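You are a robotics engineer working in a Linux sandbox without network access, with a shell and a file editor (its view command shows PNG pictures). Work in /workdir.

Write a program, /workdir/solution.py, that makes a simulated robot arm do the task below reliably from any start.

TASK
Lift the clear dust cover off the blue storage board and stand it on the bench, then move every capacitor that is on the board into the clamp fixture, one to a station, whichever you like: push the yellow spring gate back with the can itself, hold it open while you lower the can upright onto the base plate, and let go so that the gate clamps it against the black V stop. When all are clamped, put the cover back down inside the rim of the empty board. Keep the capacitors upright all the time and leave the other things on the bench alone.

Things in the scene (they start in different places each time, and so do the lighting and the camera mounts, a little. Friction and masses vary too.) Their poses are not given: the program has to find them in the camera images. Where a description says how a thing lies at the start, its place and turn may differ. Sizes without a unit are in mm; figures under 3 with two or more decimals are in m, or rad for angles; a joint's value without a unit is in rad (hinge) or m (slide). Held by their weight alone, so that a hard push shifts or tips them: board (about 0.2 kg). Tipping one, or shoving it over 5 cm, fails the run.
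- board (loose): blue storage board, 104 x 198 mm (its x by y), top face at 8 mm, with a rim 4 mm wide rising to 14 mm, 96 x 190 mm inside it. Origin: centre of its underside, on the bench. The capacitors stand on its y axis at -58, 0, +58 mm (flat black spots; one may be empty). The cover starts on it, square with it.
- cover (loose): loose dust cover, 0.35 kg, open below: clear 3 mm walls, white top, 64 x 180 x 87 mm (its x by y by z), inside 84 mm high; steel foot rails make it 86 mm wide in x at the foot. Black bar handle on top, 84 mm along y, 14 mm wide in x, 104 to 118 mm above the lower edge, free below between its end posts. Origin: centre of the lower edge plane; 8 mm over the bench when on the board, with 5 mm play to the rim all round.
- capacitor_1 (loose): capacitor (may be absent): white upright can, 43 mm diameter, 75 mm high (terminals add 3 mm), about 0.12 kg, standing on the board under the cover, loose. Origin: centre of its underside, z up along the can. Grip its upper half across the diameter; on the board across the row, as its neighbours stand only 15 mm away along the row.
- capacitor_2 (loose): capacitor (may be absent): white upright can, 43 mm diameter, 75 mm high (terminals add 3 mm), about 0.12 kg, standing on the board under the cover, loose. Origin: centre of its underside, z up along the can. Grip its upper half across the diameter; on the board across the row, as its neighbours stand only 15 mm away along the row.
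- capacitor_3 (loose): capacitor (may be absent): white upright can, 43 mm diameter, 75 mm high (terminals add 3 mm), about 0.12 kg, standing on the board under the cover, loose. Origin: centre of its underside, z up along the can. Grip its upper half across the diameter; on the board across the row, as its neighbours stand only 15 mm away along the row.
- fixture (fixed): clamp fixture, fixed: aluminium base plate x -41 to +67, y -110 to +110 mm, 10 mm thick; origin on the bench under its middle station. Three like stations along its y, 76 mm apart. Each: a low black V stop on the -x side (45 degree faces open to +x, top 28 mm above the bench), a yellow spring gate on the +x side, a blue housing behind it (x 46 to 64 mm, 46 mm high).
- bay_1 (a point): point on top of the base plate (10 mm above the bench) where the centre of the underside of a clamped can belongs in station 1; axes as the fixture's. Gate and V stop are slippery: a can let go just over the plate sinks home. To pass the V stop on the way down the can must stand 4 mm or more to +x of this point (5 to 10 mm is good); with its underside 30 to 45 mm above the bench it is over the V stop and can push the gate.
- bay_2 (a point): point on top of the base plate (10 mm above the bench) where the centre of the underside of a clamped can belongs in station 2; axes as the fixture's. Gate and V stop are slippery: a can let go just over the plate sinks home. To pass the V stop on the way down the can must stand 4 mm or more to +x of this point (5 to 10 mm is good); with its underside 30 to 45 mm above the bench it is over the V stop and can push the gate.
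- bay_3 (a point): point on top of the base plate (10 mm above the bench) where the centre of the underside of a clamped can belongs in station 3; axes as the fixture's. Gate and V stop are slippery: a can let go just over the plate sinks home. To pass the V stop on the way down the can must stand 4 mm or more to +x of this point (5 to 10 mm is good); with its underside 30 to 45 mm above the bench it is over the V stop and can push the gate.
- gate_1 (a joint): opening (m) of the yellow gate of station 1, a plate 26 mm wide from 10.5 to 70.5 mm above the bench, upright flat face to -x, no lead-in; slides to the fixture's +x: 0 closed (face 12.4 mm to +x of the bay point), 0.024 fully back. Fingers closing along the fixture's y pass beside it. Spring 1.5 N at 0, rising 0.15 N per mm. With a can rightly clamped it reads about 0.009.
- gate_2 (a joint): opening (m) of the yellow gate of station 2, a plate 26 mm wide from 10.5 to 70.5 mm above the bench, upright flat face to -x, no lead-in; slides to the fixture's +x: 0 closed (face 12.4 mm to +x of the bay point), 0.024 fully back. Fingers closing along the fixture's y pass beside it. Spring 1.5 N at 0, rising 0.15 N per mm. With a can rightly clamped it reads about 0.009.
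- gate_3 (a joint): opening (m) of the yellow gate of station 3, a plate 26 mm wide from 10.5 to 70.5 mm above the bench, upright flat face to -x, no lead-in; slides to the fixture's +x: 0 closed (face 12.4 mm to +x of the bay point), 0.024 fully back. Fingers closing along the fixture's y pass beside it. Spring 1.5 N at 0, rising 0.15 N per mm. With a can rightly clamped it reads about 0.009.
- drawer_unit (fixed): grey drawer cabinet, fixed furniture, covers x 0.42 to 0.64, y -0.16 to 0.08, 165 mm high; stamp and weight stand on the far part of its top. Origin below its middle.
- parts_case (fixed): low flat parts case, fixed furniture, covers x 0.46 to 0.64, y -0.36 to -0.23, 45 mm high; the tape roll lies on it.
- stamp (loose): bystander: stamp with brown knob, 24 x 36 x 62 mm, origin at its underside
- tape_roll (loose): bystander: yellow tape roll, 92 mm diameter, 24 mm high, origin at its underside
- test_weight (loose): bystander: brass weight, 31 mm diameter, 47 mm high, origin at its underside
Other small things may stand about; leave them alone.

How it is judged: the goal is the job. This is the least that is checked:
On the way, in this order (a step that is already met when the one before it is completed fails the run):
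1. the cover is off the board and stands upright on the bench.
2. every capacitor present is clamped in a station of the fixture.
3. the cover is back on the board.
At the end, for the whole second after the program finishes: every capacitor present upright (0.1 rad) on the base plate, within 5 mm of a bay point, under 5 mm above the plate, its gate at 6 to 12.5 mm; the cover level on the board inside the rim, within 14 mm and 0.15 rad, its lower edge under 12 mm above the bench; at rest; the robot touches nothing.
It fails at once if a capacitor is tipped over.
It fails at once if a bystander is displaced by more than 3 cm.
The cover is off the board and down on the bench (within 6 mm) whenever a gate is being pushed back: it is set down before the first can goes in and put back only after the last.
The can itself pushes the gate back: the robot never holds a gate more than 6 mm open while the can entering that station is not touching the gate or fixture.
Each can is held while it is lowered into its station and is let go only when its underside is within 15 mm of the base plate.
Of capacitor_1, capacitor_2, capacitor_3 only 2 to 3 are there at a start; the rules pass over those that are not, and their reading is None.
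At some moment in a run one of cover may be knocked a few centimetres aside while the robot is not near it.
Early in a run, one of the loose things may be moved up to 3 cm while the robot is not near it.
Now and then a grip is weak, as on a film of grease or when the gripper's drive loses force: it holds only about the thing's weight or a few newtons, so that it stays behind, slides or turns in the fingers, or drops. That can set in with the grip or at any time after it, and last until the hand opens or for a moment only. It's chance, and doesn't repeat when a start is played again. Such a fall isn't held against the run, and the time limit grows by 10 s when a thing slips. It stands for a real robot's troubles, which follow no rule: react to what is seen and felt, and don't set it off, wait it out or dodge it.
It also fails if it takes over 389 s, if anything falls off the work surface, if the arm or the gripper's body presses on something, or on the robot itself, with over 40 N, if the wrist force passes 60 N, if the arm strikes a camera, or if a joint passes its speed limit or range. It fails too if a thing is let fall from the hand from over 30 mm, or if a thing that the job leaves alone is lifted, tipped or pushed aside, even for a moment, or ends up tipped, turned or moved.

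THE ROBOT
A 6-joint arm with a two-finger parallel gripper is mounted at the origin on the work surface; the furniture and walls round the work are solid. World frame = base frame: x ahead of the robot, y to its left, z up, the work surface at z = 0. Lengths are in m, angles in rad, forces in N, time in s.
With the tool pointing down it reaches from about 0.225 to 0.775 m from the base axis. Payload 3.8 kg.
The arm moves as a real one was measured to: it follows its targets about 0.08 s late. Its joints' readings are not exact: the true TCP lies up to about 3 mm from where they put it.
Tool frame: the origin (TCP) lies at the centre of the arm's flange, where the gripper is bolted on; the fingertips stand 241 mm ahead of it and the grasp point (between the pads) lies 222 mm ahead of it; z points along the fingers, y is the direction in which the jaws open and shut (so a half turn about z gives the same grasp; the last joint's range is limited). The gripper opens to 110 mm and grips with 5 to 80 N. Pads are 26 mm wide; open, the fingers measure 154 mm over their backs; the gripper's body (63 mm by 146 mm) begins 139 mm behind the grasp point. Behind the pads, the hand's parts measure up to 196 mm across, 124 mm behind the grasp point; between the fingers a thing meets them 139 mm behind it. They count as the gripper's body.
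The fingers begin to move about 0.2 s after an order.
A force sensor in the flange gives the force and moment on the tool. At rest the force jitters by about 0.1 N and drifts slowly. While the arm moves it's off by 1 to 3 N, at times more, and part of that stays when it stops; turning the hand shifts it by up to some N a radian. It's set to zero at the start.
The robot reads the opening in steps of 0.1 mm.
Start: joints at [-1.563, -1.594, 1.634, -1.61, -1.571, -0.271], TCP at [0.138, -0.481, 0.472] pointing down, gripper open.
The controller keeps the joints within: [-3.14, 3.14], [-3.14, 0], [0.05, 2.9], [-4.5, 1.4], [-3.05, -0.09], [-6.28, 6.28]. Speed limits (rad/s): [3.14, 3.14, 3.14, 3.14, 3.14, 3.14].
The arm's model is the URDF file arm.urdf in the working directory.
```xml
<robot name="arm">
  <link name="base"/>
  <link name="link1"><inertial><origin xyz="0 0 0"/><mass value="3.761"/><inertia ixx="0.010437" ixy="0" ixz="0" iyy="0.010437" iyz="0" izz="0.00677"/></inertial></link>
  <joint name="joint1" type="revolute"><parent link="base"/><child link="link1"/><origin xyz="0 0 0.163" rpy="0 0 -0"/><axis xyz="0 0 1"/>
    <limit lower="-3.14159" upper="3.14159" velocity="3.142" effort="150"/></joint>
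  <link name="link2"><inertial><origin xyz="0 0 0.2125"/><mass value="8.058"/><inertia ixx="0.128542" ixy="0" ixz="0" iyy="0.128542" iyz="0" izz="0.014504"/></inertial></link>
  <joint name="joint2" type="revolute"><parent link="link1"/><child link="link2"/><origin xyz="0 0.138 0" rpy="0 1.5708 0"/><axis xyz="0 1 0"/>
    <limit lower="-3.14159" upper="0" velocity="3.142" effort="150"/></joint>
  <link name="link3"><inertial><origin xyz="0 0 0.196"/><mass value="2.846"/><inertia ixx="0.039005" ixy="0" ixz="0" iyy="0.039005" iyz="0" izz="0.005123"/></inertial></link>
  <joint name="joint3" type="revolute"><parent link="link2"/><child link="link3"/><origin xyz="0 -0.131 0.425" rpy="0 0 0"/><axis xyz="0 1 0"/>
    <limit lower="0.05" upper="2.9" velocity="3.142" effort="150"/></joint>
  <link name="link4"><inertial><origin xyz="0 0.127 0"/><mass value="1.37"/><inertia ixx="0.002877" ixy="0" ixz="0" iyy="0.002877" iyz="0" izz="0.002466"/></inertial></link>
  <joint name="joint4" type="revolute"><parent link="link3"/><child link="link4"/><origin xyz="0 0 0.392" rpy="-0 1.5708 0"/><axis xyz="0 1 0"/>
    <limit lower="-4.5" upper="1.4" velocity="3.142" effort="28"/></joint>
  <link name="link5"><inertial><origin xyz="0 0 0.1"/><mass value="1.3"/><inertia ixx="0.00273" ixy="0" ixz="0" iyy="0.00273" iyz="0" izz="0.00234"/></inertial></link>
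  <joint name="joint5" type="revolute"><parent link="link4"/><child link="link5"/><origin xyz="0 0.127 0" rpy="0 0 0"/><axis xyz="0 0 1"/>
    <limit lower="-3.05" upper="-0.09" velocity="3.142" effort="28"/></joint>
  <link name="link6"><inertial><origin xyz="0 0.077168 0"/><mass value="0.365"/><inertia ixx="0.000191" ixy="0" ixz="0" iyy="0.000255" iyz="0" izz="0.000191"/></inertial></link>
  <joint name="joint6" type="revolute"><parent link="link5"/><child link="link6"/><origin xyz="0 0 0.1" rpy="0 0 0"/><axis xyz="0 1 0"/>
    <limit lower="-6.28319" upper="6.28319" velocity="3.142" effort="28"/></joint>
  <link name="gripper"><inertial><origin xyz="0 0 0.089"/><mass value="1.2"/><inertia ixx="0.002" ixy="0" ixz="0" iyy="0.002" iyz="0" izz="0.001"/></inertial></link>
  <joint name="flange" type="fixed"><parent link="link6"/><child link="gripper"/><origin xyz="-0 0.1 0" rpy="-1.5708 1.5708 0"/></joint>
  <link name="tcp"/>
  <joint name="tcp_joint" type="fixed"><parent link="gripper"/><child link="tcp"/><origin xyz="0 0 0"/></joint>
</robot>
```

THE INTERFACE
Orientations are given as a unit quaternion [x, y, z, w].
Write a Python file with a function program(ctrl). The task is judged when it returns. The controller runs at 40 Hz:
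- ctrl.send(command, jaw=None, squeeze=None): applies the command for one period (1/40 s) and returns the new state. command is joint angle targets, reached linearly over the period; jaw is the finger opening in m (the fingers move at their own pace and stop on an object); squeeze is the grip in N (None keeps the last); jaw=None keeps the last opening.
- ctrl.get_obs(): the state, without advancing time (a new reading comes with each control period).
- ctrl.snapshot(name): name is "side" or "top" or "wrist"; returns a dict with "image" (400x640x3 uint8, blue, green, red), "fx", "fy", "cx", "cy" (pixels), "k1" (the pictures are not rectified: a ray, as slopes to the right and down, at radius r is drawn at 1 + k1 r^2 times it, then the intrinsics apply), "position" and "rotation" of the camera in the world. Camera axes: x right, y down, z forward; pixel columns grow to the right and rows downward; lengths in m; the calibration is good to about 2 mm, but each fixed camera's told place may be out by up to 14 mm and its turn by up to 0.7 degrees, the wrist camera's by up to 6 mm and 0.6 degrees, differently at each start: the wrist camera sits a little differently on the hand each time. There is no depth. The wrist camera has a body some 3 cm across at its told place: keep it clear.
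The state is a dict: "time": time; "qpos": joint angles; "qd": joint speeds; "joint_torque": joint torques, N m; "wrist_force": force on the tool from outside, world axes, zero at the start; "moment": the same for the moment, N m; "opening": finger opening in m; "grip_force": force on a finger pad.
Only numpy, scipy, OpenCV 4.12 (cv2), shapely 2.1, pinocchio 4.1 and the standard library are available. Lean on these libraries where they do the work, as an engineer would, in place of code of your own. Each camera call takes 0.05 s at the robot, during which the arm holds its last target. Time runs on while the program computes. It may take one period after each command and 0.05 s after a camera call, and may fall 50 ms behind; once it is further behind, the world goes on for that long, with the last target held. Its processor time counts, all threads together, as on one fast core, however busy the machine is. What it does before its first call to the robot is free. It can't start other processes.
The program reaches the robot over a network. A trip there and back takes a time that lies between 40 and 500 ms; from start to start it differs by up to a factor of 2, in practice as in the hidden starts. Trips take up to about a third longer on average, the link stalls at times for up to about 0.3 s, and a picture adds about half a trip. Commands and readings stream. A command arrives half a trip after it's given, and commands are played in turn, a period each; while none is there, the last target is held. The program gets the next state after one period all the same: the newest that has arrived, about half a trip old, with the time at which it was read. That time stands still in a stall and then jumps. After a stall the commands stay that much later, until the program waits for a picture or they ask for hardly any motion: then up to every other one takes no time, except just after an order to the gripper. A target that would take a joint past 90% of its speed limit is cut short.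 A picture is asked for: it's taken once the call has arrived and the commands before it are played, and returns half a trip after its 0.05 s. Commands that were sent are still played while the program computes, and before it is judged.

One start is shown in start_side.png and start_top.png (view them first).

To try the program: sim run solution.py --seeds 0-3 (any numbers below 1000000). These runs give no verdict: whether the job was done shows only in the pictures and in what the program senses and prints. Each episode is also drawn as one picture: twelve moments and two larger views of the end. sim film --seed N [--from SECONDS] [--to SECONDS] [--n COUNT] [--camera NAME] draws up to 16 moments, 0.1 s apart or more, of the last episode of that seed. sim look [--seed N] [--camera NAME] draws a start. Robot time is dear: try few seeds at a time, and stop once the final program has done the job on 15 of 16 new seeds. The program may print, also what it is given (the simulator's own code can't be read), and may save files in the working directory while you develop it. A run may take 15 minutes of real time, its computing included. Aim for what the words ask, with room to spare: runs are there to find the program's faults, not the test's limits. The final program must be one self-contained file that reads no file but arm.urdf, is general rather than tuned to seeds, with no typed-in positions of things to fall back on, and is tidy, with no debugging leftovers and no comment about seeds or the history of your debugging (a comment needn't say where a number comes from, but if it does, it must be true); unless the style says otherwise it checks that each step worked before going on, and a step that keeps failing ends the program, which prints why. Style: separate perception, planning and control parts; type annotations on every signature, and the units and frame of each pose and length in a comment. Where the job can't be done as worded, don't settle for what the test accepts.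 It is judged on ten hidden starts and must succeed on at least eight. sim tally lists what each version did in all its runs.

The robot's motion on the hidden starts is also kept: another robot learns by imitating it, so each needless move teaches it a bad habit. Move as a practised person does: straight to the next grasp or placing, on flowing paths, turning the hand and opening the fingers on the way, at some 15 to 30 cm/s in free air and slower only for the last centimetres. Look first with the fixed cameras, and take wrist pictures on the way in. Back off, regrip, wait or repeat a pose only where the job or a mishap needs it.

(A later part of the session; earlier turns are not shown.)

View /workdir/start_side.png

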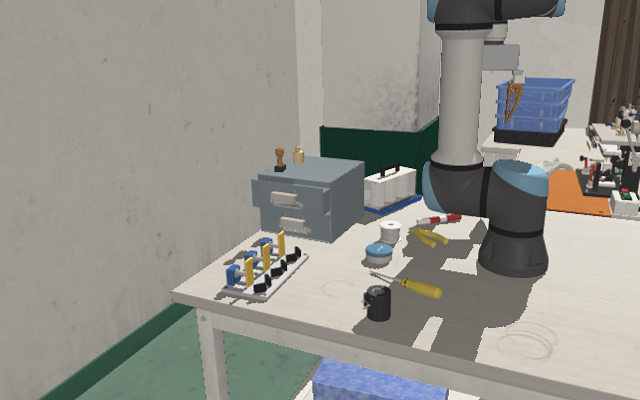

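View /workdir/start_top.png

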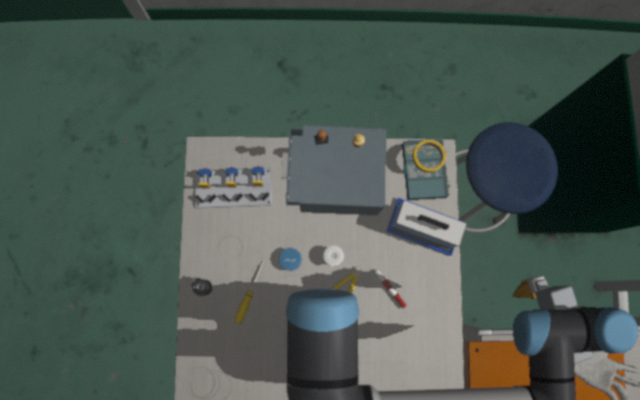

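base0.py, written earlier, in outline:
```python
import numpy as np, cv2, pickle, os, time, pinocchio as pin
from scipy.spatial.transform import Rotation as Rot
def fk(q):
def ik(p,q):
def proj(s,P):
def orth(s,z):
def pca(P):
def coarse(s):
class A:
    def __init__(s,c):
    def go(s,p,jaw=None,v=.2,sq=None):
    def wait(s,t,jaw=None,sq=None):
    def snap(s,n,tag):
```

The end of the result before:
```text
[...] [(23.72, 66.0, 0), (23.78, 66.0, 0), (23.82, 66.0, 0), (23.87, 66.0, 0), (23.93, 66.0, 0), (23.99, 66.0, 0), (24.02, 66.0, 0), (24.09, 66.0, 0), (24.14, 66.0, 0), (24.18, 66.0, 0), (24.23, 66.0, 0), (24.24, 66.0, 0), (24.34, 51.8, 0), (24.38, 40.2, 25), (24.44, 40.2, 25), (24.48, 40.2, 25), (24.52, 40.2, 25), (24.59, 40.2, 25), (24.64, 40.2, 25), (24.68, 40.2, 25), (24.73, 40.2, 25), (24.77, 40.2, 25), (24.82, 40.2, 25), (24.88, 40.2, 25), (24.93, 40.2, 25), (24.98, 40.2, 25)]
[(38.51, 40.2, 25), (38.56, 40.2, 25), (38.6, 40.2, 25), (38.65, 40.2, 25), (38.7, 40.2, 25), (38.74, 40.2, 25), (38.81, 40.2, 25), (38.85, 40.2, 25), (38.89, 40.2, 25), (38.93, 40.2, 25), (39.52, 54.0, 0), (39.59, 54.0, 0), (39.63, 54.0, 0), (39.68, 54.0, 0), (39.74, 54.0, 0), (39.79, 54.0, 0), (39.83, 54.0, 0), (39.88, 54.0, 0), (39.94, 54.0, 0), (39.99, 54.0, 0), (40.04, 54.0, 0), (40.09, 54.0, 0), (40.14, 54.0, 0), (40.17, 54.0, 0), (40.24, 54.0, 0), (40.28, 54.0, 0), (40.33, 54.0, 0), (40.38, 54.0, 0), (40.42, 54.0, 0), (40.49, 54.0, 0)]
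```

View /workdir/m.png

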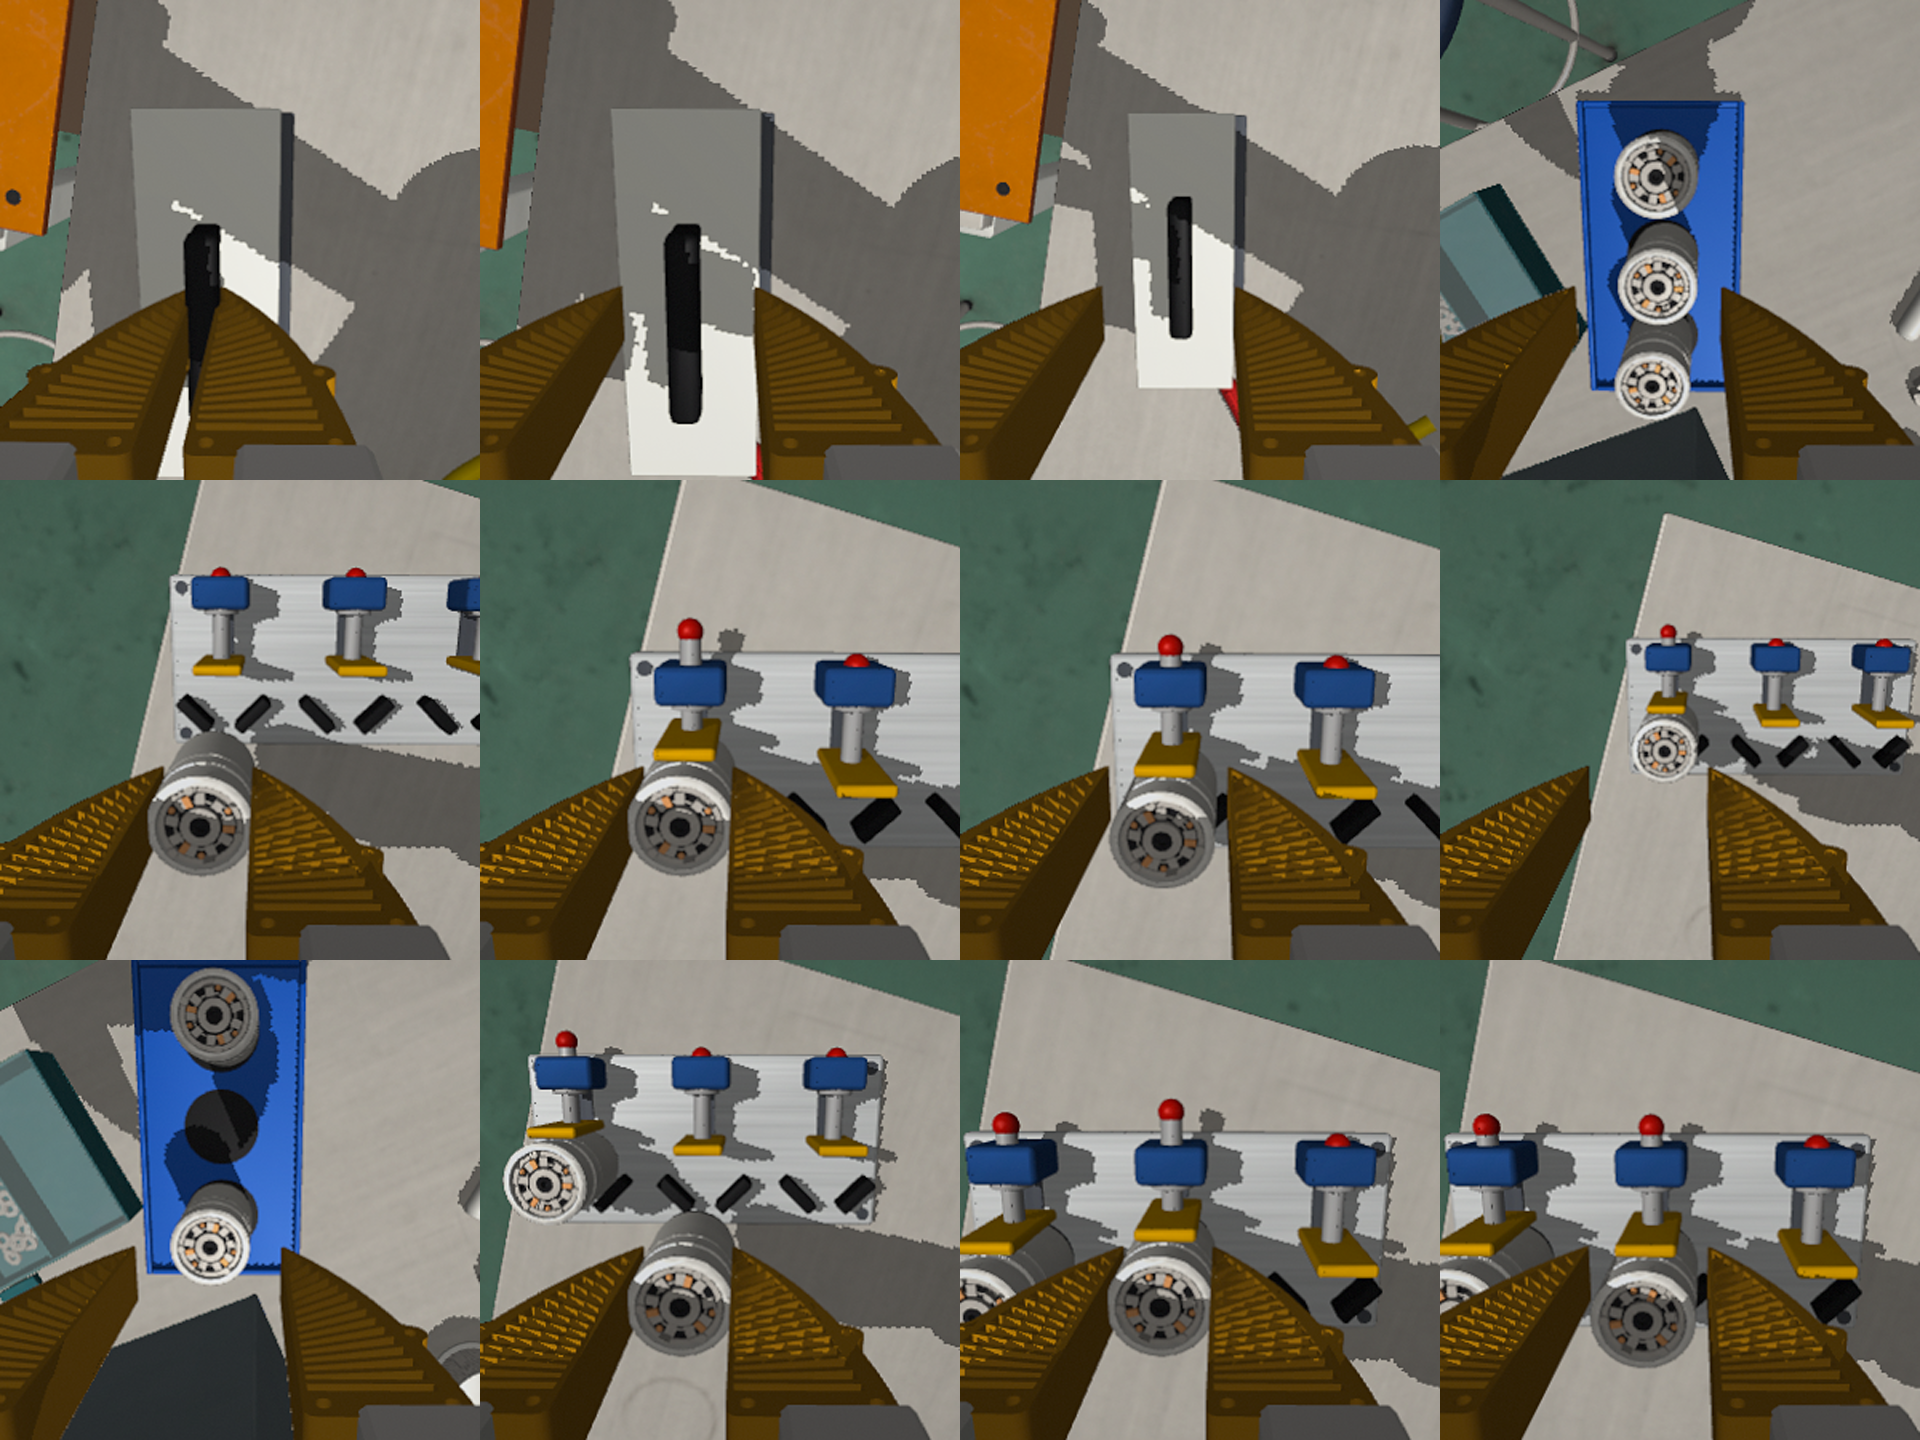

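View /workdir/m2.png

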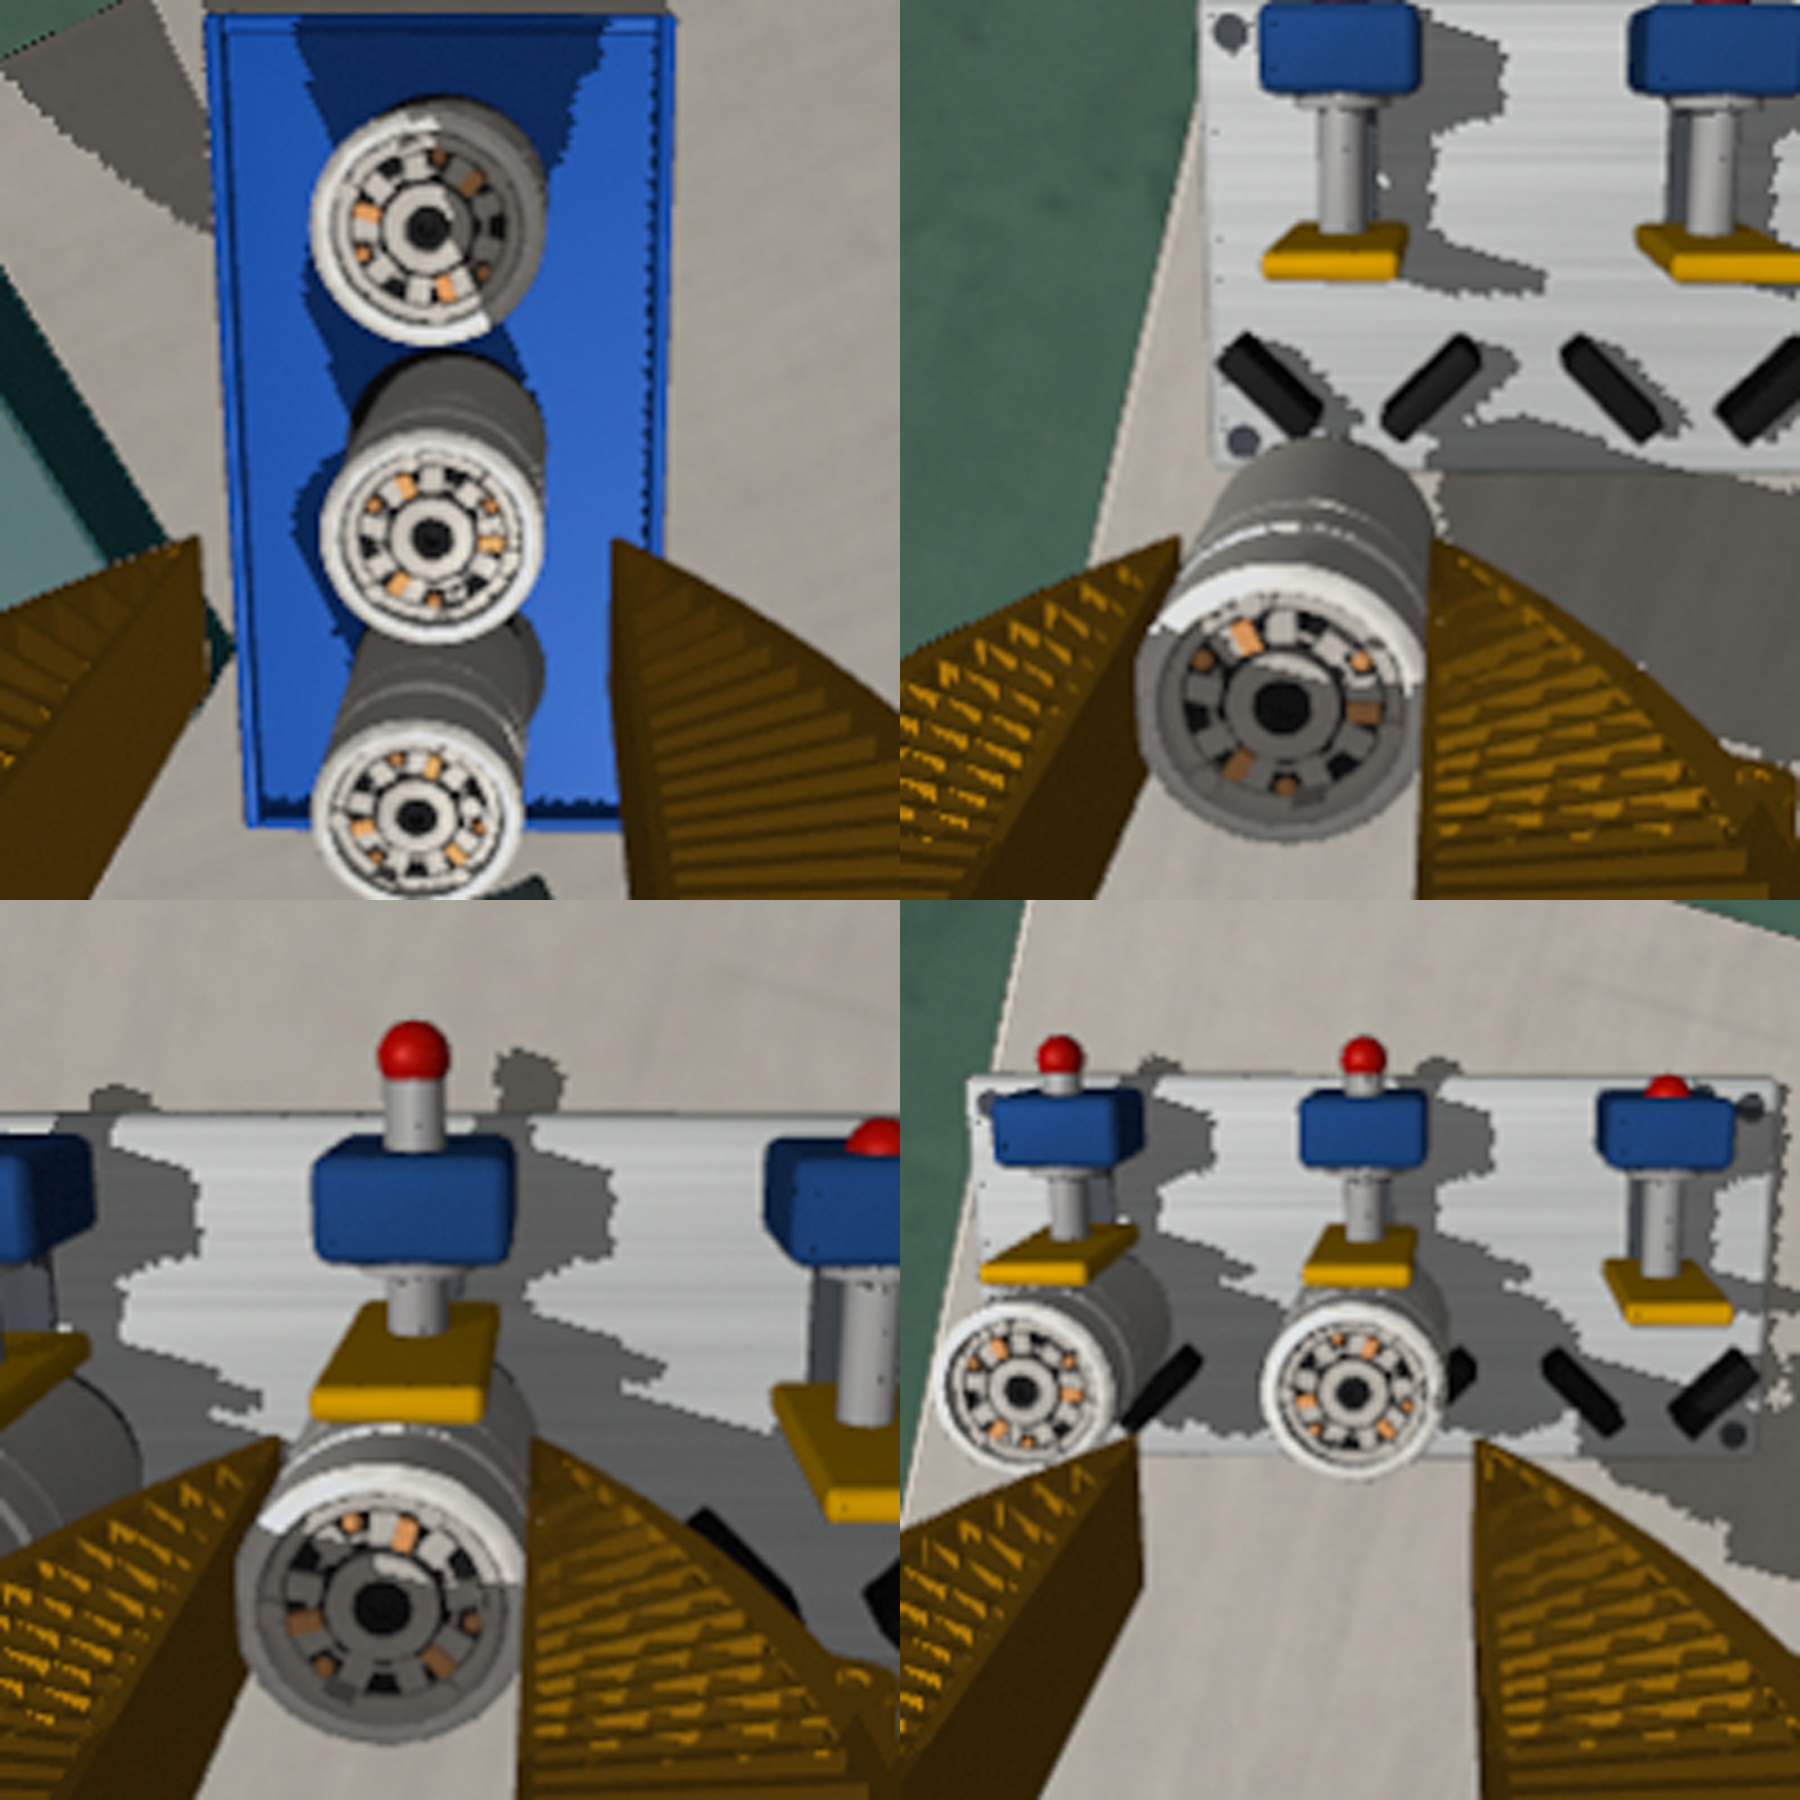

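```bash
cd /workdir; python3 -c "
from base0 import *
S,L=pickle.load(open('d/c2_224883.pkl','rb'))
f=[.5216,.2849,.2685]; R=Rot.from_euler('z',f[2]).as_matrix()
for q,o in L[::3]:
  if 33.8<o['time']<38 or 25<o['time']<27.5:
    p=R.T@(fk(o['qpos'])[:3,3]-[f[0],f[1],.222]); print(round(o['time'],2),(p*1e3).round(1),(R.T@o['wrist_force']).round(1),(R.T@o['moment']).round(2))
"
```

```bash
cd /workdir; mkdir -p src; cat > src/a_head.py <<'E'
"""Uncover the storage board, clamp its capacitors in the fixture and put the cover back.

Lengths are in m, angles in rad, forces in N and times in s, unless a comment says mm or px.

Frames
  world   the robot's base: x ahead, y left, z up, the bench at z = 0.
  hand    origin at the grasp point, z back along the fingers (up when they point down),
          y along the jaws' travel, x the flange's x (the wrist camera sits on the -x side).
  things  board, cover, fixture and can as in the task's description.

A Pose is a 4x4 matrix that takes points from a thing's frame to the world frame, unless its
comment names another parent. A HandPose is [x, y, z, yaw, pitch] of the hand in the world.
"""
from __future__ import annotations

import itertools
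from dataclasses import dataclass, field
from pathlib import Path
from typing import Any, Callable, Iterable, Optional, Sequence

import cv2
import numpy as np
import pinocchio as pin
import shapely
from scipy.ndimage import uniform_filter1d
from scipy.optimize import least_squares
from scipy.spatial.transform import Rotation

Array = np.ndarray
Pose = np.ndarray
HandPose = np.ndarray
State = dict[str, Any]

cv2.setNumThreads(1)

# ======================================================================================
# Dimensions and frames
# ======================================================================================

MM = 1e-3
PERIOD = 1 / 40                          # s, one control step
GRASP_DEPTH = 0.222                      # m, flange to grasp point
CAN_RADIUS, CAN_HEIGHT = 0.0215, 0.075   # m
BOARD_TOP = 0.008                        # m, z in the board frame
PLATE_TOP = 0.010                        # m, z in the fixture frame
STATIONS = (-0.076, 0.0, 0.076)          # m, y in the fixture frame
GATE_FACE = 0.0124                       # m, x of a closed gate's face from its bay point
GATE_PRELOAD, GATE_RATE = 1.5, 150.0     # N, N/m
CABINET = shapely.box(0.42, -0.16, 0.64, 0.08)       # m, world x-y, fixed furniture
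PARTS_CASE = shapely.box(0.46, -0.36, 0.64, -0.23)   # m, world x-y, fixed furniture


class JobFailed(Exception):
    """The job cannot go on; the message says why."""


class Mishap(Exception):
    """A step did not work and may be tried again; the message says what was noticed."""


def frame(x: float = 0.0, y: float = 0.0, z: float = 0.0,
          yaw: float = 0.0, pitch: float = 0.0) -> Pose:
    """Pose shifted by x, y, z (m), then turned about z and about the new y (rad)."""
    rotation = pin.rpy.rpyToMatrix(0.0, float(pitch), float(yaw))
    return pin.SE3(rotation, np.array([x, y, z], float)).homogeneous


def apply(pose: Pose, points: Array) -> Array:
    """Points (..., 3; m) of a frame, expressed in that frame's parent."""
    return points @ pose[:3, :3].T + pose[:3, 3]


def relative(parent: Pose, child: Pose) -> Pose:
    """Pose of `child` in the frame `parent`, both given in the same frame."""
    return np.linalg.solve(parent, child)


def yaw_of(pose: Pose) -> float:
    """Heading (rad) of a frame's x axis in its parent."""
    return float(np.arctan2(pose[1, 0], pose[0, 0]))


def tilt_of(pose: Pose) -> float:
    """Angle (rad) between a frame's z axis and its parent's."""
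    return float(np.arccos(np.clip(pose[2, 2], -1.0, 1.0)))


def levelled(pose: Pose) -> Pose:
    """The upright pose with the same origin and heading."""
    return frame(*pose[:3, 3], yaw_of(pose))


def wrap(angle: float, period: float = 2 * np.pi) -> float:
    """The equivalent of an angle (rad) that lies within half a period of zero."""
    return (angle + period / 2) % period - period / 2


E
cat > src/b_perc.py <<'E'
# ======================================================================================
# Perception: shapes
# ======================================================================================

@dataclass(frozen=True)
class Solid:
    """A convex part whose outline shows in a picture."""
    colour: str       # what sets it off from its background, see View.likeness
    vertices: Array   # (n, 3) m, in its thing's frame


@dataclass(frozen=True)
class Probe:
    """Two sets of points in one level plane, the first richer in a colour than the second."""
    colour: str
    z: float          # m, in the thing's frame
    inside: Array     # (n, 2) m, x-y in the thing's frame
    outside: Array    # (m, 2) m, x-y in the thing's frame


def grid(*axes: Iterable[float]) -> Array:
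    """Every combination of the given coordinates (mm), as points in m."""
    return np.array(list(itertools.product(*axes)), float) * MM


def ring(radius: float, count: int) -> Array:
    """Points (count, 2; m) round a circle of the given radius (mm)."""
    angles = np.arange(count) * 2 * np.pi / count
    return radius * MM * np.c_[np.cos(angles), np.sin(angles)]


def block(colour: str, x: Sequence[float], y: Sequence[float], z: Sequence[float],
          rounding: float = 0.0) -> Solid:
    """A box between the given bounds (mm) with its edges rounded (mm)."""
    corners = grid(x, y, z)
    outward = np.sign(corners - corners.mean(axis=0))
    fan = np.vstack([np.eye(3), (1 - np.eye(3)) / np.sqrt(2)])
    vertices = corners[:, None] + outward[:, None] * (fan - 1) * rounding * MM
    return Solid(colour, np.unique(vertices.reshape(-1, 3), axis=0))


def turned(colour: str, *profile: tuple[float, float]) -> Solid:
    """A solid of revolution about z through the given (radius, height) pairs (mm)."""
    return Solid(colour, np.vstack([np.c_[ring(r, 32), np.full(32, z * MM)] for r, z in profile]))


def placed(pose: Pose, solids: Iterable[Solid]) -> list[Solid]:
    """The solids of a frame, expressed in that frame's parent."""
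    return [Solid(solid.colour, apply(pose, solid.vertices)) for solid in solids]


def fingers(opening: float, profile: Sequence[tuple[float, float]]) -> list[Solid]:
    """Both fingers in the hand frame, for an opening (m) and (thickness, z) pairs (mm)."""
    return [Solid("yellow", MM * np.array([[x, side * (opening / MM / 2 + thickness), z]
                                           for thickness, z in profile for x in (-13, 13)]))
            for side in (-1, 1)]


# Sizes in mm. Those that the task does not give were measured in wrist pictures.
FINGER_PROFILE = ((0, -19), (1.5, -19), (16, 7), (27.9, 37), (36.3, 67), (0, 97))
FINGER_AND_HOLDER = FINGER_PROFILE + ((62, 105), (62, 140), (0, 140))
BOARD = [block("blue", (-52, 52), (-99, 99), (0, 14))]
COVER = [block("black", (-7, 7), (-42, 42), (104, 118), 4),
         block("white", (-32, 32), (-90, 90), (87, 87))]
COVER_BULK = [block("any", (-32, 32), (-90, 90), (0, 87)),
              block("any", (-43, 43), (-90, 90), (0, 6))]
CAN_DOT = turned("black", (3.5, 75))
CAN_BODY = turned("any", (21.5, 0), (21.5, 74))
CAN = [CAN_DOT, turned("any", (21.5, 74)), CAN_BODY]
GATE = [block("yellow", (12.4, 18.2), (-13, 13), (10.5, 70.5), 2)]
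STATION = [block("blue", (46, 64), (-16, 16), (10, 46), 3)] + [
    solid for yaw in (-np.pi / 4, np.pi / 4)
    for solid in placed(frame(yaw=yaw), [block("black", (-29.1, -21.7), (-12.7, 12.7), (10, 28))])]

HANDLE_LINE = (-33, -22, -11, 0, 11, 22, 33)
COVER_PROBES = [Probe("black", 0.112, grid([0], HANDLE_LINE), outside) for outside in (
    grid([-16], HANDLE_LINE), grid([16], HANDLE_LINE), grid([-5, 5], [-56, 56]))] + [
    Probe("black", 0.112, grid([0], [-36, 36]), grid([0], [-50, 50]))]
BOARD_PROBES = [
    Probe("blue", 0.011, grid([-48, 48], range(-90, 91, 20)), grid([-58, 58], range(-90, 91, 20))),
    Probe("blue", 0.011, grid([-45, -35, 35, 45], [-95, 95]), grid([-45, -35, 35, 45], [-105, 105]))]
STATION_LINE = np.array(STATIONS) / MM
FIXTURE_PROBES = [
    Probe("blue", 0.040, grid([51, 59], np.add.outer(STATION_LINE, [-11, 0, 11]).ravel()),
          grid([55], [-114, -38, 38, 114])),
    Probe("yellow", 0.055, grid([15], np.add.outer(STATION_LINE, [-9, 0, 9]).ravel()),
          grid([15], [-114, -38, 38, 114])),
    Probe("black", 0.022, grid([-18], np.add.outer(STATION_LINE, [-18, 18]).ravel()),
          grid([-8, -34], STATION_LINE))]
CAN_PROBES = [Probe("black", CAN_HEIGHT, ring(1.5, 4), arc) for arc in np.split(ring(5.6, 12), 4)] + [
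    Probe("copper", CAN_HEIGHT, ring(11.5, 36), ring(5.6, 12))]


# ======================================================================================
# Perception: pictures
# ======================================================================================

def sample(image: Array, pixels: Array) -> Array:
    """Bilinear readings of an image at pixels (n, m, 2; column and row)."""
    return cv2.remap(image, pixels.astype(np.float32), None, cv2.INTER_LINEAR,
                     borderMode=cv2.BORDER_REPLICATE)


class View:
    """One picture, the camera that took it, and a mask of what is known to block it."""

    def __init__(self, shot: dict[str, Any]) -> None:
        self.image = shot["image"].astype(np.float32)
        self.focal = np.array([shot["fx"], shot["fy"]])      # px
        self.centre = np.array([shot["cx"], shot["cy"]])     # px
        self.k1 = float(shot["k1"])
        self.camera: Pose = pin.XYZQUATToSE3(np.r_[shot["position"], shot["rotation"]]).homogeneous
        self.hand: Pose = np.eye(4)                          # set for wrist pictures
        self.blocked = np.zeros(self.image.shape[:2], np.uint8)
        self._maps: dict[str, Array] = {}

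    def project(self, points: Array) -> Array:
        """Pixels (..., 2) at which world points (..., 3; m) are drawn."""
        local = (points - self.camera[:3, 3]) @ self.camera[:3, :3]
        slopes = local[..., :2] / np.maximum(local[..., 2:], 0.01)
        spread = np.minimum((slopes ** 2).sum(axis=-1, keepdims=True), 2.0)
        return slopes * (1 + self.k1 * spread) * self.focal + self.centre

    def likeness(self, colour: str) -> Array:
        """Per pixel, how much of a colour it has; a clear step in it is about 1."""
        if colour not in self._maps:
            blue, green, red = cv2.split(self.image)
            warmth = (red - blue) / (red + blue + 20)
            if colour == "blue":
                value = (np.clip((-warmth - 0.08) / 0.2, 0, 1)
                         * np.clip((blue - green) / (blue + green + 20) / 0.08, 0, 1))
            elif colour == "yellow":
                value = np.clip((warmth - 0.15) / 0.25, 0, 1)
            elif colour == "copper":
                value = 25 * warmth
            else:
                gain = {"black": -1.0, "white": 5.0, "any": 5.0}[colour]
                value = gain * np.log((blue + green + red) / 3 + 8)
            self._maps[colour] = value
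        return self._maps[colour]

    def covered_by(self, solids: Iterable[Solid]) -> Array:
        """Mask of the pixels behind solids (world frame), with a small margin."""
        mask = np.zeros_like(self.blocked)
        for solid in solids:
            hull = cv2.convexHull(self.project(solid.vertices).round().astype(np.int32))
            cv2.fillConvexPoly(mask, hull, 1)
        return cv2.dilate(mask, np.ones((5, 5), np.uint8))

    def shows(self, pixels: Array, hidden: Array) -> Array:
        """Which pixels (..., 2) lie in the picture and are neither blocked nor `hidden`."""
        size = np.array(self.blocked.shape[::-1])
        column, row = np.moveaxis(np.clip(pixels, 0, size - 1).astype(int), -1, 0)
        inside = ((pixels > 2) & (pixels < size - 3)).all(axis=-1)
        return inside & ((self.blocked | hidden)[row, column] == 0)


def plane(xs: Array, ys: Array, z: float) -> Array:
    """World points (len(xs), len(ys), 3; m) of a grid in a level plane."""
    return np.stack(np.meshgrid(xs, ys, [z], indexing="ij"), axis=-1)[:, :, 0]


def search(view: View, probes: Sequence[Probe], centre: Array, reach: float, step: float,
           yaws: Iterable[float], count: int = 1) -> list[tuple[Pose, float]]:
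    """Likeliest upright poses of a thing, best first, each with a score from 0 to 1.

    The origin is tried on a grid (`step`, m) within `reach` (m) of `centre` (world, m).
    """
    extent = max(np.linalg.norm(np.vstack([p.inside, p.outside]), axis=1).max() for p in probes)
    pad, half = int(extent / step) + 2, int(reach / step)
    size = 2 * half + 1
    offsets = np.arange(-half - pad, half + pad + 1) * step
    layers = {(colour, z): sample(view.likeness(colour), view.project(
        plane(centre[0] + offsets, centre[1] + offsets, centre[2] + z)))
        for colour, z in {(p.colour, p.z) for p in probes}}

    def mean_at(probe: Probe, points: Array, yaw: float) -> Array:
        cells = np.rint(points @ frame(yaw=yaw)[:2, :2].T / step).astype(int) + pad
        layer = layers[probe.colour, probe.z]
        return sum(layer[i:i + size, j:j + size] for i, j in cells) / len(cells)

    best, best_yaw = np.zeros((size, size), np.float32), np.zeros((size, size))
    for yaw in yaws:
        contrast = np.clip([mean_at(p, p.inside, yaw) - mean_at(p, p.outside, yaw)
                            for p in probes], 0, None)
        score = np.tanh(contrast).prod(axis=0) ** (1 / len(probes))
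        best_yaw[score > best] = yaw
        best = np.maximum(best, score)
    found = []
    for _ in range(count):
        i, j = np.unravel_index(best.argmax(), best.shape)
        found.append((frame(centre[0] + (i - half) * step, centre[1] + (j - half) * step,
                            centre[2], best_yaw[i, j]), float(best[i, j])))
        cv2.circle(best, (int(j), int(i)), int(2 * extent / step), 0.0, -1)
    return found


def outline(view: View, vertices: Array) -> tuple[Array, Array]:
    """World points (n, 3; m) along a solid's outline, and its outward normals (n, 2) in the picture."""
    pixels = view.project(vertices)
    loop = cv2.convexHull(pixels.astype(np.float32), returnPoints=False)[:, 0]
    following = np.roll(loop, -1)
    sides = pixels[following] - pixels[loop]
    lengths = np.linalg.norm(sides, axis=1) + 1e-9
    ends = np.cumsum(lengths)
    marks = np.linspace(0, ends[-1], int(np.clip(ends[-1] / 3, 24, 160)), endpoint=False)
    side = np.searchsorted(ends, marks, side="right")
    remaining = ((ends[side] - marks) / lengths[side])[:, None]
    points = remaining * vertices[loop[side]] + (1 - remaining) * vertices[following[side]]
    return points, sides[side, ::-1] * [1, -1] / lengths[side, None]


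def find_edges(view: View, colour: str, pixels: Array, normals: Array,
               reach: float) -> tuple[Array, Array]:
    """The edge (px) within `reach` (px) of each pixel along its normal, and whether it is distinct."""
    offsets = np.arange(-reach - 1, reach + 1.1, 0.5)
    profile = sample(view.likeness(colour), pixels[:, None] + offsets[:, None] * normals[:, None])
    offsets, drop = offsets[2:-2], profile[:, :-4] - profile[:, 4:]
    if colour == "any":
        drop = np.abs(drop)
    pick = (np.tanh(drop) * np.exp(-0.5 * (offsets / reach) ** 2) + 0.01 * drop).argmax(axis=1)
    edges = pixels + offsets[pick, None] * normals
    across = np.linspace(-1.75, 1.75, 8)
    for _ in range(2):   # Centre each on the even mix of the colours on its two sides.
        colours = sample(view.image, edges[:, None] + across[:, None] * normals[:, None])
        colours -= colours[:, -1:]
        share = (colours * colours[:, :1]).sum(axis=2) / ((colours[:, :1] ** 2).sum(axis=2) + 1e-6)
        edges = edges + normals * (np.clip(share, 0, 1).sum(axis=1, keepdims=True) / 2 - 2)
    return edges, drop[np.arange(len(pick)), pick] > 0.3


def nudged(pose: Pose, change: Array) -> Pose:
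    """A pose shifted (m) and turned (rotation vector, rad) along its own axes."""
    return pose @ pin.SE3(pin.exp3(change[3:]), change[:3]).homogeneous


def fit(view: View, solids: Sequence[Solid], guess: Pose, spread: Sequence[float],
        reaches: Sequence[float] = (6, 3, 2), behind: Iterable[Solid] = ()) -> tuple[Pose, float]:
    """Pose that lays the solids' outlines on the picture's edges, and the share that then match.

    `spread` is the doubt in the guess along (m) and about (rad) its own axes, 0 for none.
    `reaches` (px) narrow the edge search round by round. `behind` (world frame) hides edges.
    """
    scale = np.eye(6)[:, np.flatnonzero(spread)] * np.asarray(spread)[:, None]
    hidden = view.covered_by(behind)
    change, support = np.zeros(scale.shape[1]), 0.0
    for reach in reaches:
        pose = nudged(guess, scale @ change)
        rows = []
        for solid in placed(pose, solids):
            points, normals = outline(view, solid.vertices)
            pixels = view.project(points)
            edges, distinct = find_edges(view, solid.colour, pixels, normals, reach)
            rows.append(np.c_[points, normals, edges, distinct][view.shows(pixels, hidden)])
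        visible = np.vstack(rows)
        matched = visible[visible[:, 7] > 0]
        if len(matched) < 12:
            return pose, 0.0
        points = apply(np.linalg.inv(pose), matched[:, :3])
        noise = max(0.3, reach / 6)   # px

        def misses(trial: Array) -> Array:
            pixels = view.project(apply(nudged(guess, scale @ trial), points))
            return ((pixels - matched[:, 5:7]) * matched[:, 3:5]).sum(axis=1)

        change = least_squares(lambda trial: np.r_[misses(trial) / noise, trial], change,
                               loss="soft_l1" if reach > 3 else "cauchy", ftol=1e-4, max_nfev=15).x
        support = float((np.abs(misses(change)) < 0.7).sum() / len(visible))
    return nudged(guess, scale @ change), support


E
cat > t1.py <<'E'
import pickle,glob,time,sys
exec(open('src/a_head.py').read()+open('src/b_perc.py').read())
from base0 import fk
F2H=frame(z=GRASP_DEPTH)@np.diag([1,-1,-1,1.])
TRUE={'224883':([.3888,-.2741,-.4254],[.5216,.2849,.2685]),'231598':([.3202,-.261,-.3191],[.5226,.2973,.2728]),'241716':([.3909,-.2566,-.3222],[.5447,.2209,-.165])}
def show(T): return np.r_[T[:3,3]*1e3,np.degrees(pin.rpy.matrixToRpy(T[:3,:3]))].round(2)
np.set_printoptions(suppress=True,linewidth=200)
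def calib(s):
    v=View(s); H=fk(s['obs']['qpos'])@F2H; mount=relative(H,v.camera)
    sol=placed(np.linalg.inv(mount),fingers(s['obs']['opening'],FINGER_PROFILE))
    v.blocked[372:]=1
    base=placed(H,fingers(s['obs']['opening'],((0.,93),(40,60),(40,100),(3,100))))
    t=time.time(); P,sup=fit(v,sol,v.camera,[.004]*3+[.007]*3,(22,12,6,3,2),behind=base); 
    d=relative(P,v.camera); return d,sup,time.time()-t,mount
if __name__=='__main__':
  for f in sorted(glob.glob('d/c1_*')):
    S,_=pickle.load(open(f,'rb')); print(f)
    v=View(S[0]); t=time.time()
    (P,sc),=search(v,COVER_PROBES+[Probe(p.colour,p.z-.008,p.inside,p.outside) for p in BOARD_PROBES],np.array([.3,0,.008]),.45,.004,np.arange(-np.pi/2,np.pi/2,.1)); print(show(P),sc,time.time()-t); t=time.time()
    (P,sc),=search(v,FIXTURE_PROBES,np.array([.3,0,0]),.45,.004,np.arange(-np.pi/2,np.pi/2,.08)); print(show(P),sc,time.time()-t,TRUE[f[5:11]])
    for s in S[2:]:
        d,sup,t,m=calib(s); print(s['tag'],show(d),round(sup,2),round(t,3))
E
OMP_NUM_THREADS=1 python3 t1.py
```

```text
25.04 [-276.3 -503.7   65. ] [-0.6 -0.3  0.5] [-0.01 -0.02 -0.02]
25.06 [-276.3 -503.7   65. ] [-0.8 -0.7  0.4] [-0.02 -0.01 -0.02]
25.19 [-276.3 -503.7   65. ] [-0.9 -0.5  0.3] [-0.02 -0.01 -0.02]
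25.27 [-276.4 -503.8   65. ] [-0.6 -0.5  0.6] [-0.02 -0.01 -0.02]
25.34 [-276.4 -503.8   65. ] [-0.8 -0.8  0.3] [-0.02 -0.01 -0.02]
25.43 [-276.3 -503.7   65. ] [-1.  -0.5 -0.8] [-0.   -0.01 -0.02]
25.49 [-276.4 -503.7   65.3] [-1.2 -0.7 -0.9] [-0.01 -0.02 -0.01]
25.58 [-276.4 -503.7   67.5] [-0.6 -0.6 -1.4] [-0.   -0.01 -0.02]
25.67 [-276.4 -503.7   71.8] [-0.6 -0.5 -1.8] [-0.   -0.02 -0.02]
25.73 [-276.4 -503.7   77.1] [-1.  -0.2 -1.5] [-0.01 -0.03 -0.02]
25.8 [-276.4 -503.7   84. ] [-1.1 -0.2 -1.8] [-0.   -0.03 -0.02]
25.88 [-276.3 -503.7   94.5] [-0.1 -0.8 -2.1] [-0.01 -0.01 -0.01]
25.95 [-276.3 -503.7  104. ] [-0.9 -0.3 -1.9] [ 0.   -0.   -0.02]
26.03 [-276.3 -503.8  116.7] [-1.  -0.3 -1.3] [-0.   -0.   -0.01]
26.1 [-276.3 -503.8  126.9] [-1.1 -0.9 -0.5] [ 0.   -0.02 -0.02]
26.17 [-276.3 -503.8  136.7] [-0.7 -0.8 -1.9] [ 0.   -0.   -0.02]
26.27 [-276.3 -503.8  149.7] [-1.7 -0.4 -1.5] [-0.01 -0.01 -0.  ]
26.34 [-276.3 -503.8  157.6] [-0.7 -0.5 -1.1] [ 0.01 -0.01 -0.02]
26.4 [-276.3 -503.8  162.3] [-0.8 -0.2 -1. ] [-0.01 -0.   -0.01]
26.46 [-276.3 -503.7  165.8] [-0.7 -0.9 -1. ] [ 0.   -0.01 -0.01]
26.55 [-276.3 -503.7  169. ] [-1.  -0.9 -1.4] [-0.   -0.   -0.03]
26.64 [-276.4 -503.7  169.9] [-0.7 -1.1 -1.3] [-0.01 -0.02 -0.03]
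26.71 [-276.4 -503.5  170. ] [-0.9 -1.1 -1.7] [-0.05 -0.02 -0.02]
26.78 [-276.5 -502.6  169.9] [-0.8 -1.5 -1. ] [-0.09 -0.03 -0.03]
26.87 [-277.  -500.1  169.8] [-0.8 -1.4 -1.6] [-0.08 -0.02 -0.03]
26.91 [-277.4 -498.1  169.9] [-0.7 -1.4 -1.4] [-0.11 -0.03 -0.01]
27.02 [-278.8 -490.2  169.8] [-0.8 -1.1 -2. ] [-0.09 -0.04 -0.01]
27.07 [-279.6 -485.2  169.9] [-0.4 -0.3 -1.5] [-0.09 -0.03 -0.02]
27.17 [-281.7 -473.1  169.9] [-0.3 -1.6 -0.9] [-0.08 -0.03 -0.01]
27.23 [-283.4 -463.6  169.9] [-0.2 -2.  -2.1] [-0.07 -0.02 -0.02]
27.31 [-285.4 -451.9  169.9] [-0.5 -0.6 -1.3] [-0.03 -0.01 -0.01]
27.38 [-287.6 -439.6  169.9] [-0.8 -0.  -1.5] [-0.01 -0.02 -0.02]
27.46 [-289.8 -427.2  170. ] [-1.  -0.7 -2.2] [ 0.03 -0.01 -0.02]
34.11 [-35.   76.  134.9] [-0.3  1.2 -1.1] [-0.02 -0.03  0.01]
34.19 [-35.   76.  134.9] [-0.3  1.3 -1. ] [-0.03 -0.04  0.02]
34.27 [-35.   76.  134.9] [-0.4  1.4 -1.2] [-0.01 -0.02  0.  ]
34.33 [-35.   76.  134.9] [-0.4  1.5 -1.2] [-0.01 -0.04  0.01]
34.4 [-35.   76.  134.9] [-0.3  1.5 -1.1] [-0.01 -0.03  0.  ]
34.47 [-35.   76.  134.8] [-0.2  1.4 -1. ] [-0.01 -0.04  0.01]
34.47 [-35.   76.  134.8] [-0.2  1.4 -1. ] [-0.01 -0.04  0.01]
34.64 [-33.3  76.  131.3] [-0.9  1.5 -0.5] [-0.02  0.01  0.01]
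34.69 [-32.1  76.  128.7] [ 0.6  1.8 -2.1] [ 0.01 -0.16  0.01]
34.79 [-30.5  76.  125.3] [-0.7  0.9  1.1] [-0.    0.05 -0.  ]
34.85 [-28.7  76.  121.6] [-0.6  1.2  0.2] [-0.    0.01  0.01]
34.94 [-25.   76.  113.4] [-0.8  1.8 -0.9] [-0.01 -0.04 -0.  ]
35.01 [-22.2  76.  107.4] [-0.6  1.9 -1.7] [-0.01 -0.06  0.02]
35.1 [-19.1  76.  100.3] [-0.   1.5 -1.5] [-0.02 -0.07  0.01]
35.16 [-17.6  76.   97.1] [-0.2  1.3 -1.7] [-0.01 -0.09  0.01]
35.23 [-16.6  76.   94.9] [ 0.4  1.5 -1.2] [-0.02 -0.06 -0.  ]
35.32 [-16.   76.   93.8] [ 0.3  1.4 -0.9] [-0.02 -0.03 -0.01]
35.38 [-16.   76.   93.8] [ 0.   1.  -0.7] [-0.01 -0.03  0.  ]
35.45 [-16.   76.   93.9] [-0.2  1.3 -0.9] [-0.02 -0.02 -0.01]
35.54 [-16.   76.   93.9] [-0.1  1.5 -1. ] [-0.01 -0.04  0.01]
35.62 [-16.   76.   93.9] [ 0.1  1.3 -1.1] [-0.01 -0.03  0.01]
35.7 [-15.9  76.   93.9] [-0.5  1.4 -0.8] [-0.02 -0.01  0.  ]
35.75 [-15.5  76.   93.9] [-0.5  1.4 -0.9] [-0.02  0.05  0.01]
35.83 [-13.8  76.1  93.9] [-0.5  1.2 -0.6] [-0.01  0.05  0.01]
35.92 [-9.  76.  93.9] [-1.2  1.3 -0.3] [-0.04  0.42  0.01]
36.0 [-4.8 76.  93.8] [-1.8  1.6 -0.4] [-0.01  0.64  0.  ]
36.05 [-2.4 76.  93.8] [-3.5  1.7 -0.8] [0.01 0.87 0.01]
36.13 [ 1.8 76.1 93.7] [-3.9  2.1 -0.9] [-0.02  1.09  0.03]
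36.23 [ 5.8 76.1 93.7] [-3.8  1.6 -0.7] [0.   1.19 0.01]
36.3 [ 7.4 76.  93.6] [-4.1  1.6 -0.8] [-0.    1.26  0.01]
36.37 [ 7.8 76.1 93.6] [-4.2  1.8 -0.7] [-0.02  1.3   0.02]
36.42 [ 7.8 76.1 93.6] [-4.7  1.4 -0.2] [-0.04  1.33  0.02]
36.51 [ 7.8 76.1 93.6] [-4.6  1.5 -0.8] [-0.04  1.33  0.02]
36.59 [ 7.8 76.1 93.6] [-4.3  1.5 -0.6] [-0.06  1.33  0.02]
36.65 [ 7.8 76.1 93.6] [-4.7  1.4 -0.9] [-0.05  1.33  0.01]
36.75 [ 7.8 76.1 93.7] [-4.4  1.3 -0.7] [-0.05  1.33  0.01]
36.83 [ 7.8 76.1 93.6] [-4.8  1.7 -0.5] [-0.05  1.34  0.02]
36.89 [ 7.8 76.1 93.4] [-4.7  1.3 -0.5] [-0.02  1.34  0.03]
36.98 [ 7.7 76.1 92.6] [-4.5  1.9 -0.4] [-0.01  1.33  0.02]
37.02 [ 7.7 76.1 91.9] [-4.1  1.7 -0.1] [-0.03  1.33  0.01]
37.12 [ 7.6 76.1 90. ] [-3.6  1.8 -0.2] [-0.02  1.31  0.01]
37.2 [ 7.5 76.1 87.6] [-4.3  1.3 -0.5] [-0.01  1.31  0.01]
37.23 [ 7.5 76.1 86.8] [-3.9  1.4 -0.6] [-0.01  1.31  0.02]
37.33 [ 7.3 76.1 82.9] [-3.7  1.7 -0.2] [-0.01  1.27  0.01]
37.42 [ 7.2 76.1 79.8] [-4.3  1.9 -0.4] [-0.02  1.28  0.01]
37.48 [ 7.1 76.1 77.4] [-3.8  1.6 -0.2] [-0.01  1.27  0.01]
37.55 [ 7.  76.1 75.2] [-4.2  1.7 -0.2] [-0.01  1.27  0.02]
37.59 [ 6.9 76.1 74. ] [-3.9  1.  -0. ] [-0.    1.26  0.01]
37.59 [ 6.9 76.1 74. ] [-3.9  1.  -0. ] [-0.    1.26  0.01]
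37.78 [ 6.8 76.1 70.3] [-3.6  1.5 -0.4] [-0.01  1.26  0.01]
37.85 [ 6.8 76.1 69.8] [-3.7  1.4 -0.2] [-0.02  1.26 -0.  ]
37.94 [ 6.8 76.1 69.8] [-4.   1.4 -0.2] [-0.02  1.26  0.01]
```

```text
d/c1_224883.pkl
[ 400.   -268.      8.      0.      0.    -26.97] 0.7353001832962036 0.1968529224395752
[532.   288.     0.     0.    -0.    15.42] 0.7454838752746582 0.12801003456115723 ([0.3888, -0.2741, -0.4254], [0.5216, 0.2849, 0.2685])
start [-0.55 -5.06 -2.58 -0.08 -0.22 -0.29] 0.77 0.046
cover [-0.35 -5.21 -2.29 -0.11 -0.24 -0.23] 0.93 0.038
cover [-0.39 -4.87 -2.37 -0.01 -0.23 -0.14] 0.92 0.031
cover [-0.61 -4.92 -2.66 -0.04 -0.19 -0.27] 0.95 0.031
fix [-0.4  -5.07 -2.64 -0.08 -0.24 -0.25] 0.95 0.026
fix [-0.53 -4.93 -4.46 -0.03 -0.17 -0.23] 0.97 0.026
fix [-0.59 -4.92 -3.29 -0.05 -0.17 -0.24] 0.96 0.03
fix [-0.32 -5.04 -2.82 -0.08 -0.25 -0.2 ] 0.95 0.029
fix [-0.36 -4.97 -3.82 -0.05 -0.22 -0.21] 0.95 0.03
d/c1_231598.pkl
[ 340.   -252.      8.      0.      0.    -26.97] 0.7741308808326721 0.1397392749786377
[512.   316.     0.     0.    -0.    15.42] 0.7377572059631348 0.10904312133789062 ([0.3202, -0.261, -0.3191], [0.5226, 0.2973, 0.2728])
start [ 4.08 -3.08 -0.53  0.08  0.04  0.25] 0.77 0.032
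cover [ 4.45 -2.8  -0.6   0.16 -0.03  0.33] 0.9 0.033
cover [ 4.27 -2.69 -1.23  0.17  0.05  0.41] 0.98 0.024
cover [ 4.4  -2.6  -0.57  0.21 -0.02  0.35] 0.87 0.03
fix [ 4.17 -3.02 -0.65  0.09  0.02  0.26] 0.97 0.031
fix [ 4.91 -3.48  0.13 -0.05 -0.2   0.37] 0.98 0.027
fix [ 4.03 -3.   -0.93  0.1   0.08  0.3 ] 0.96 0.025
fix [ 3.98 -2.95 -1.05  0.13  0.07  0.25] 0.88 0.042
fix [ 4.79 -4.06  5.17 -0.29 -0.29  0.52] 0.98 0.032
d/c1_241716.pkl
[ 396.   -256.      8.      0.      0.    -21.25] 0.7683882713317871 0.12862133979797363
[552.   220.     0.     0.     0.   -12.08] 0.7167043089866638 0.11667180061340332 ([0.3909, -0.2566, -0.3222], [0.5447, 0.2209, -0.165])
start [-2.8  -4.23  0.11  0.06  0.4   0.32] 0.76 0.026
cover [-2.66 -4.31  0.16  0.04  0.36  0.3 ] 0.91 0.028
cover [-2.29 -4.28  0.07  0.05  0.3   0.45] 0.98 0.026
cover [-2.76 -4.2   0.08  0.06  0.39  0.31] 0.98 0.033
fix [-2.79 -4.39  0.12  0.02  0.39  0.29] 0.97 0.028
fix [-3.18 -4.02 -1.43  0.14  0.51  0.27] 0.98 0.029
fix [-2.73 -4.33 -0.18  0.04  0.38  0.31] 0.97 0.025
fix [-2.77 -4.45  0.02 -0.    0.39  0.35] 0.97 0.024
fix [-2.8  -4.12 -2.41  0.11  0.45  0.37] 0.98 0.026
```

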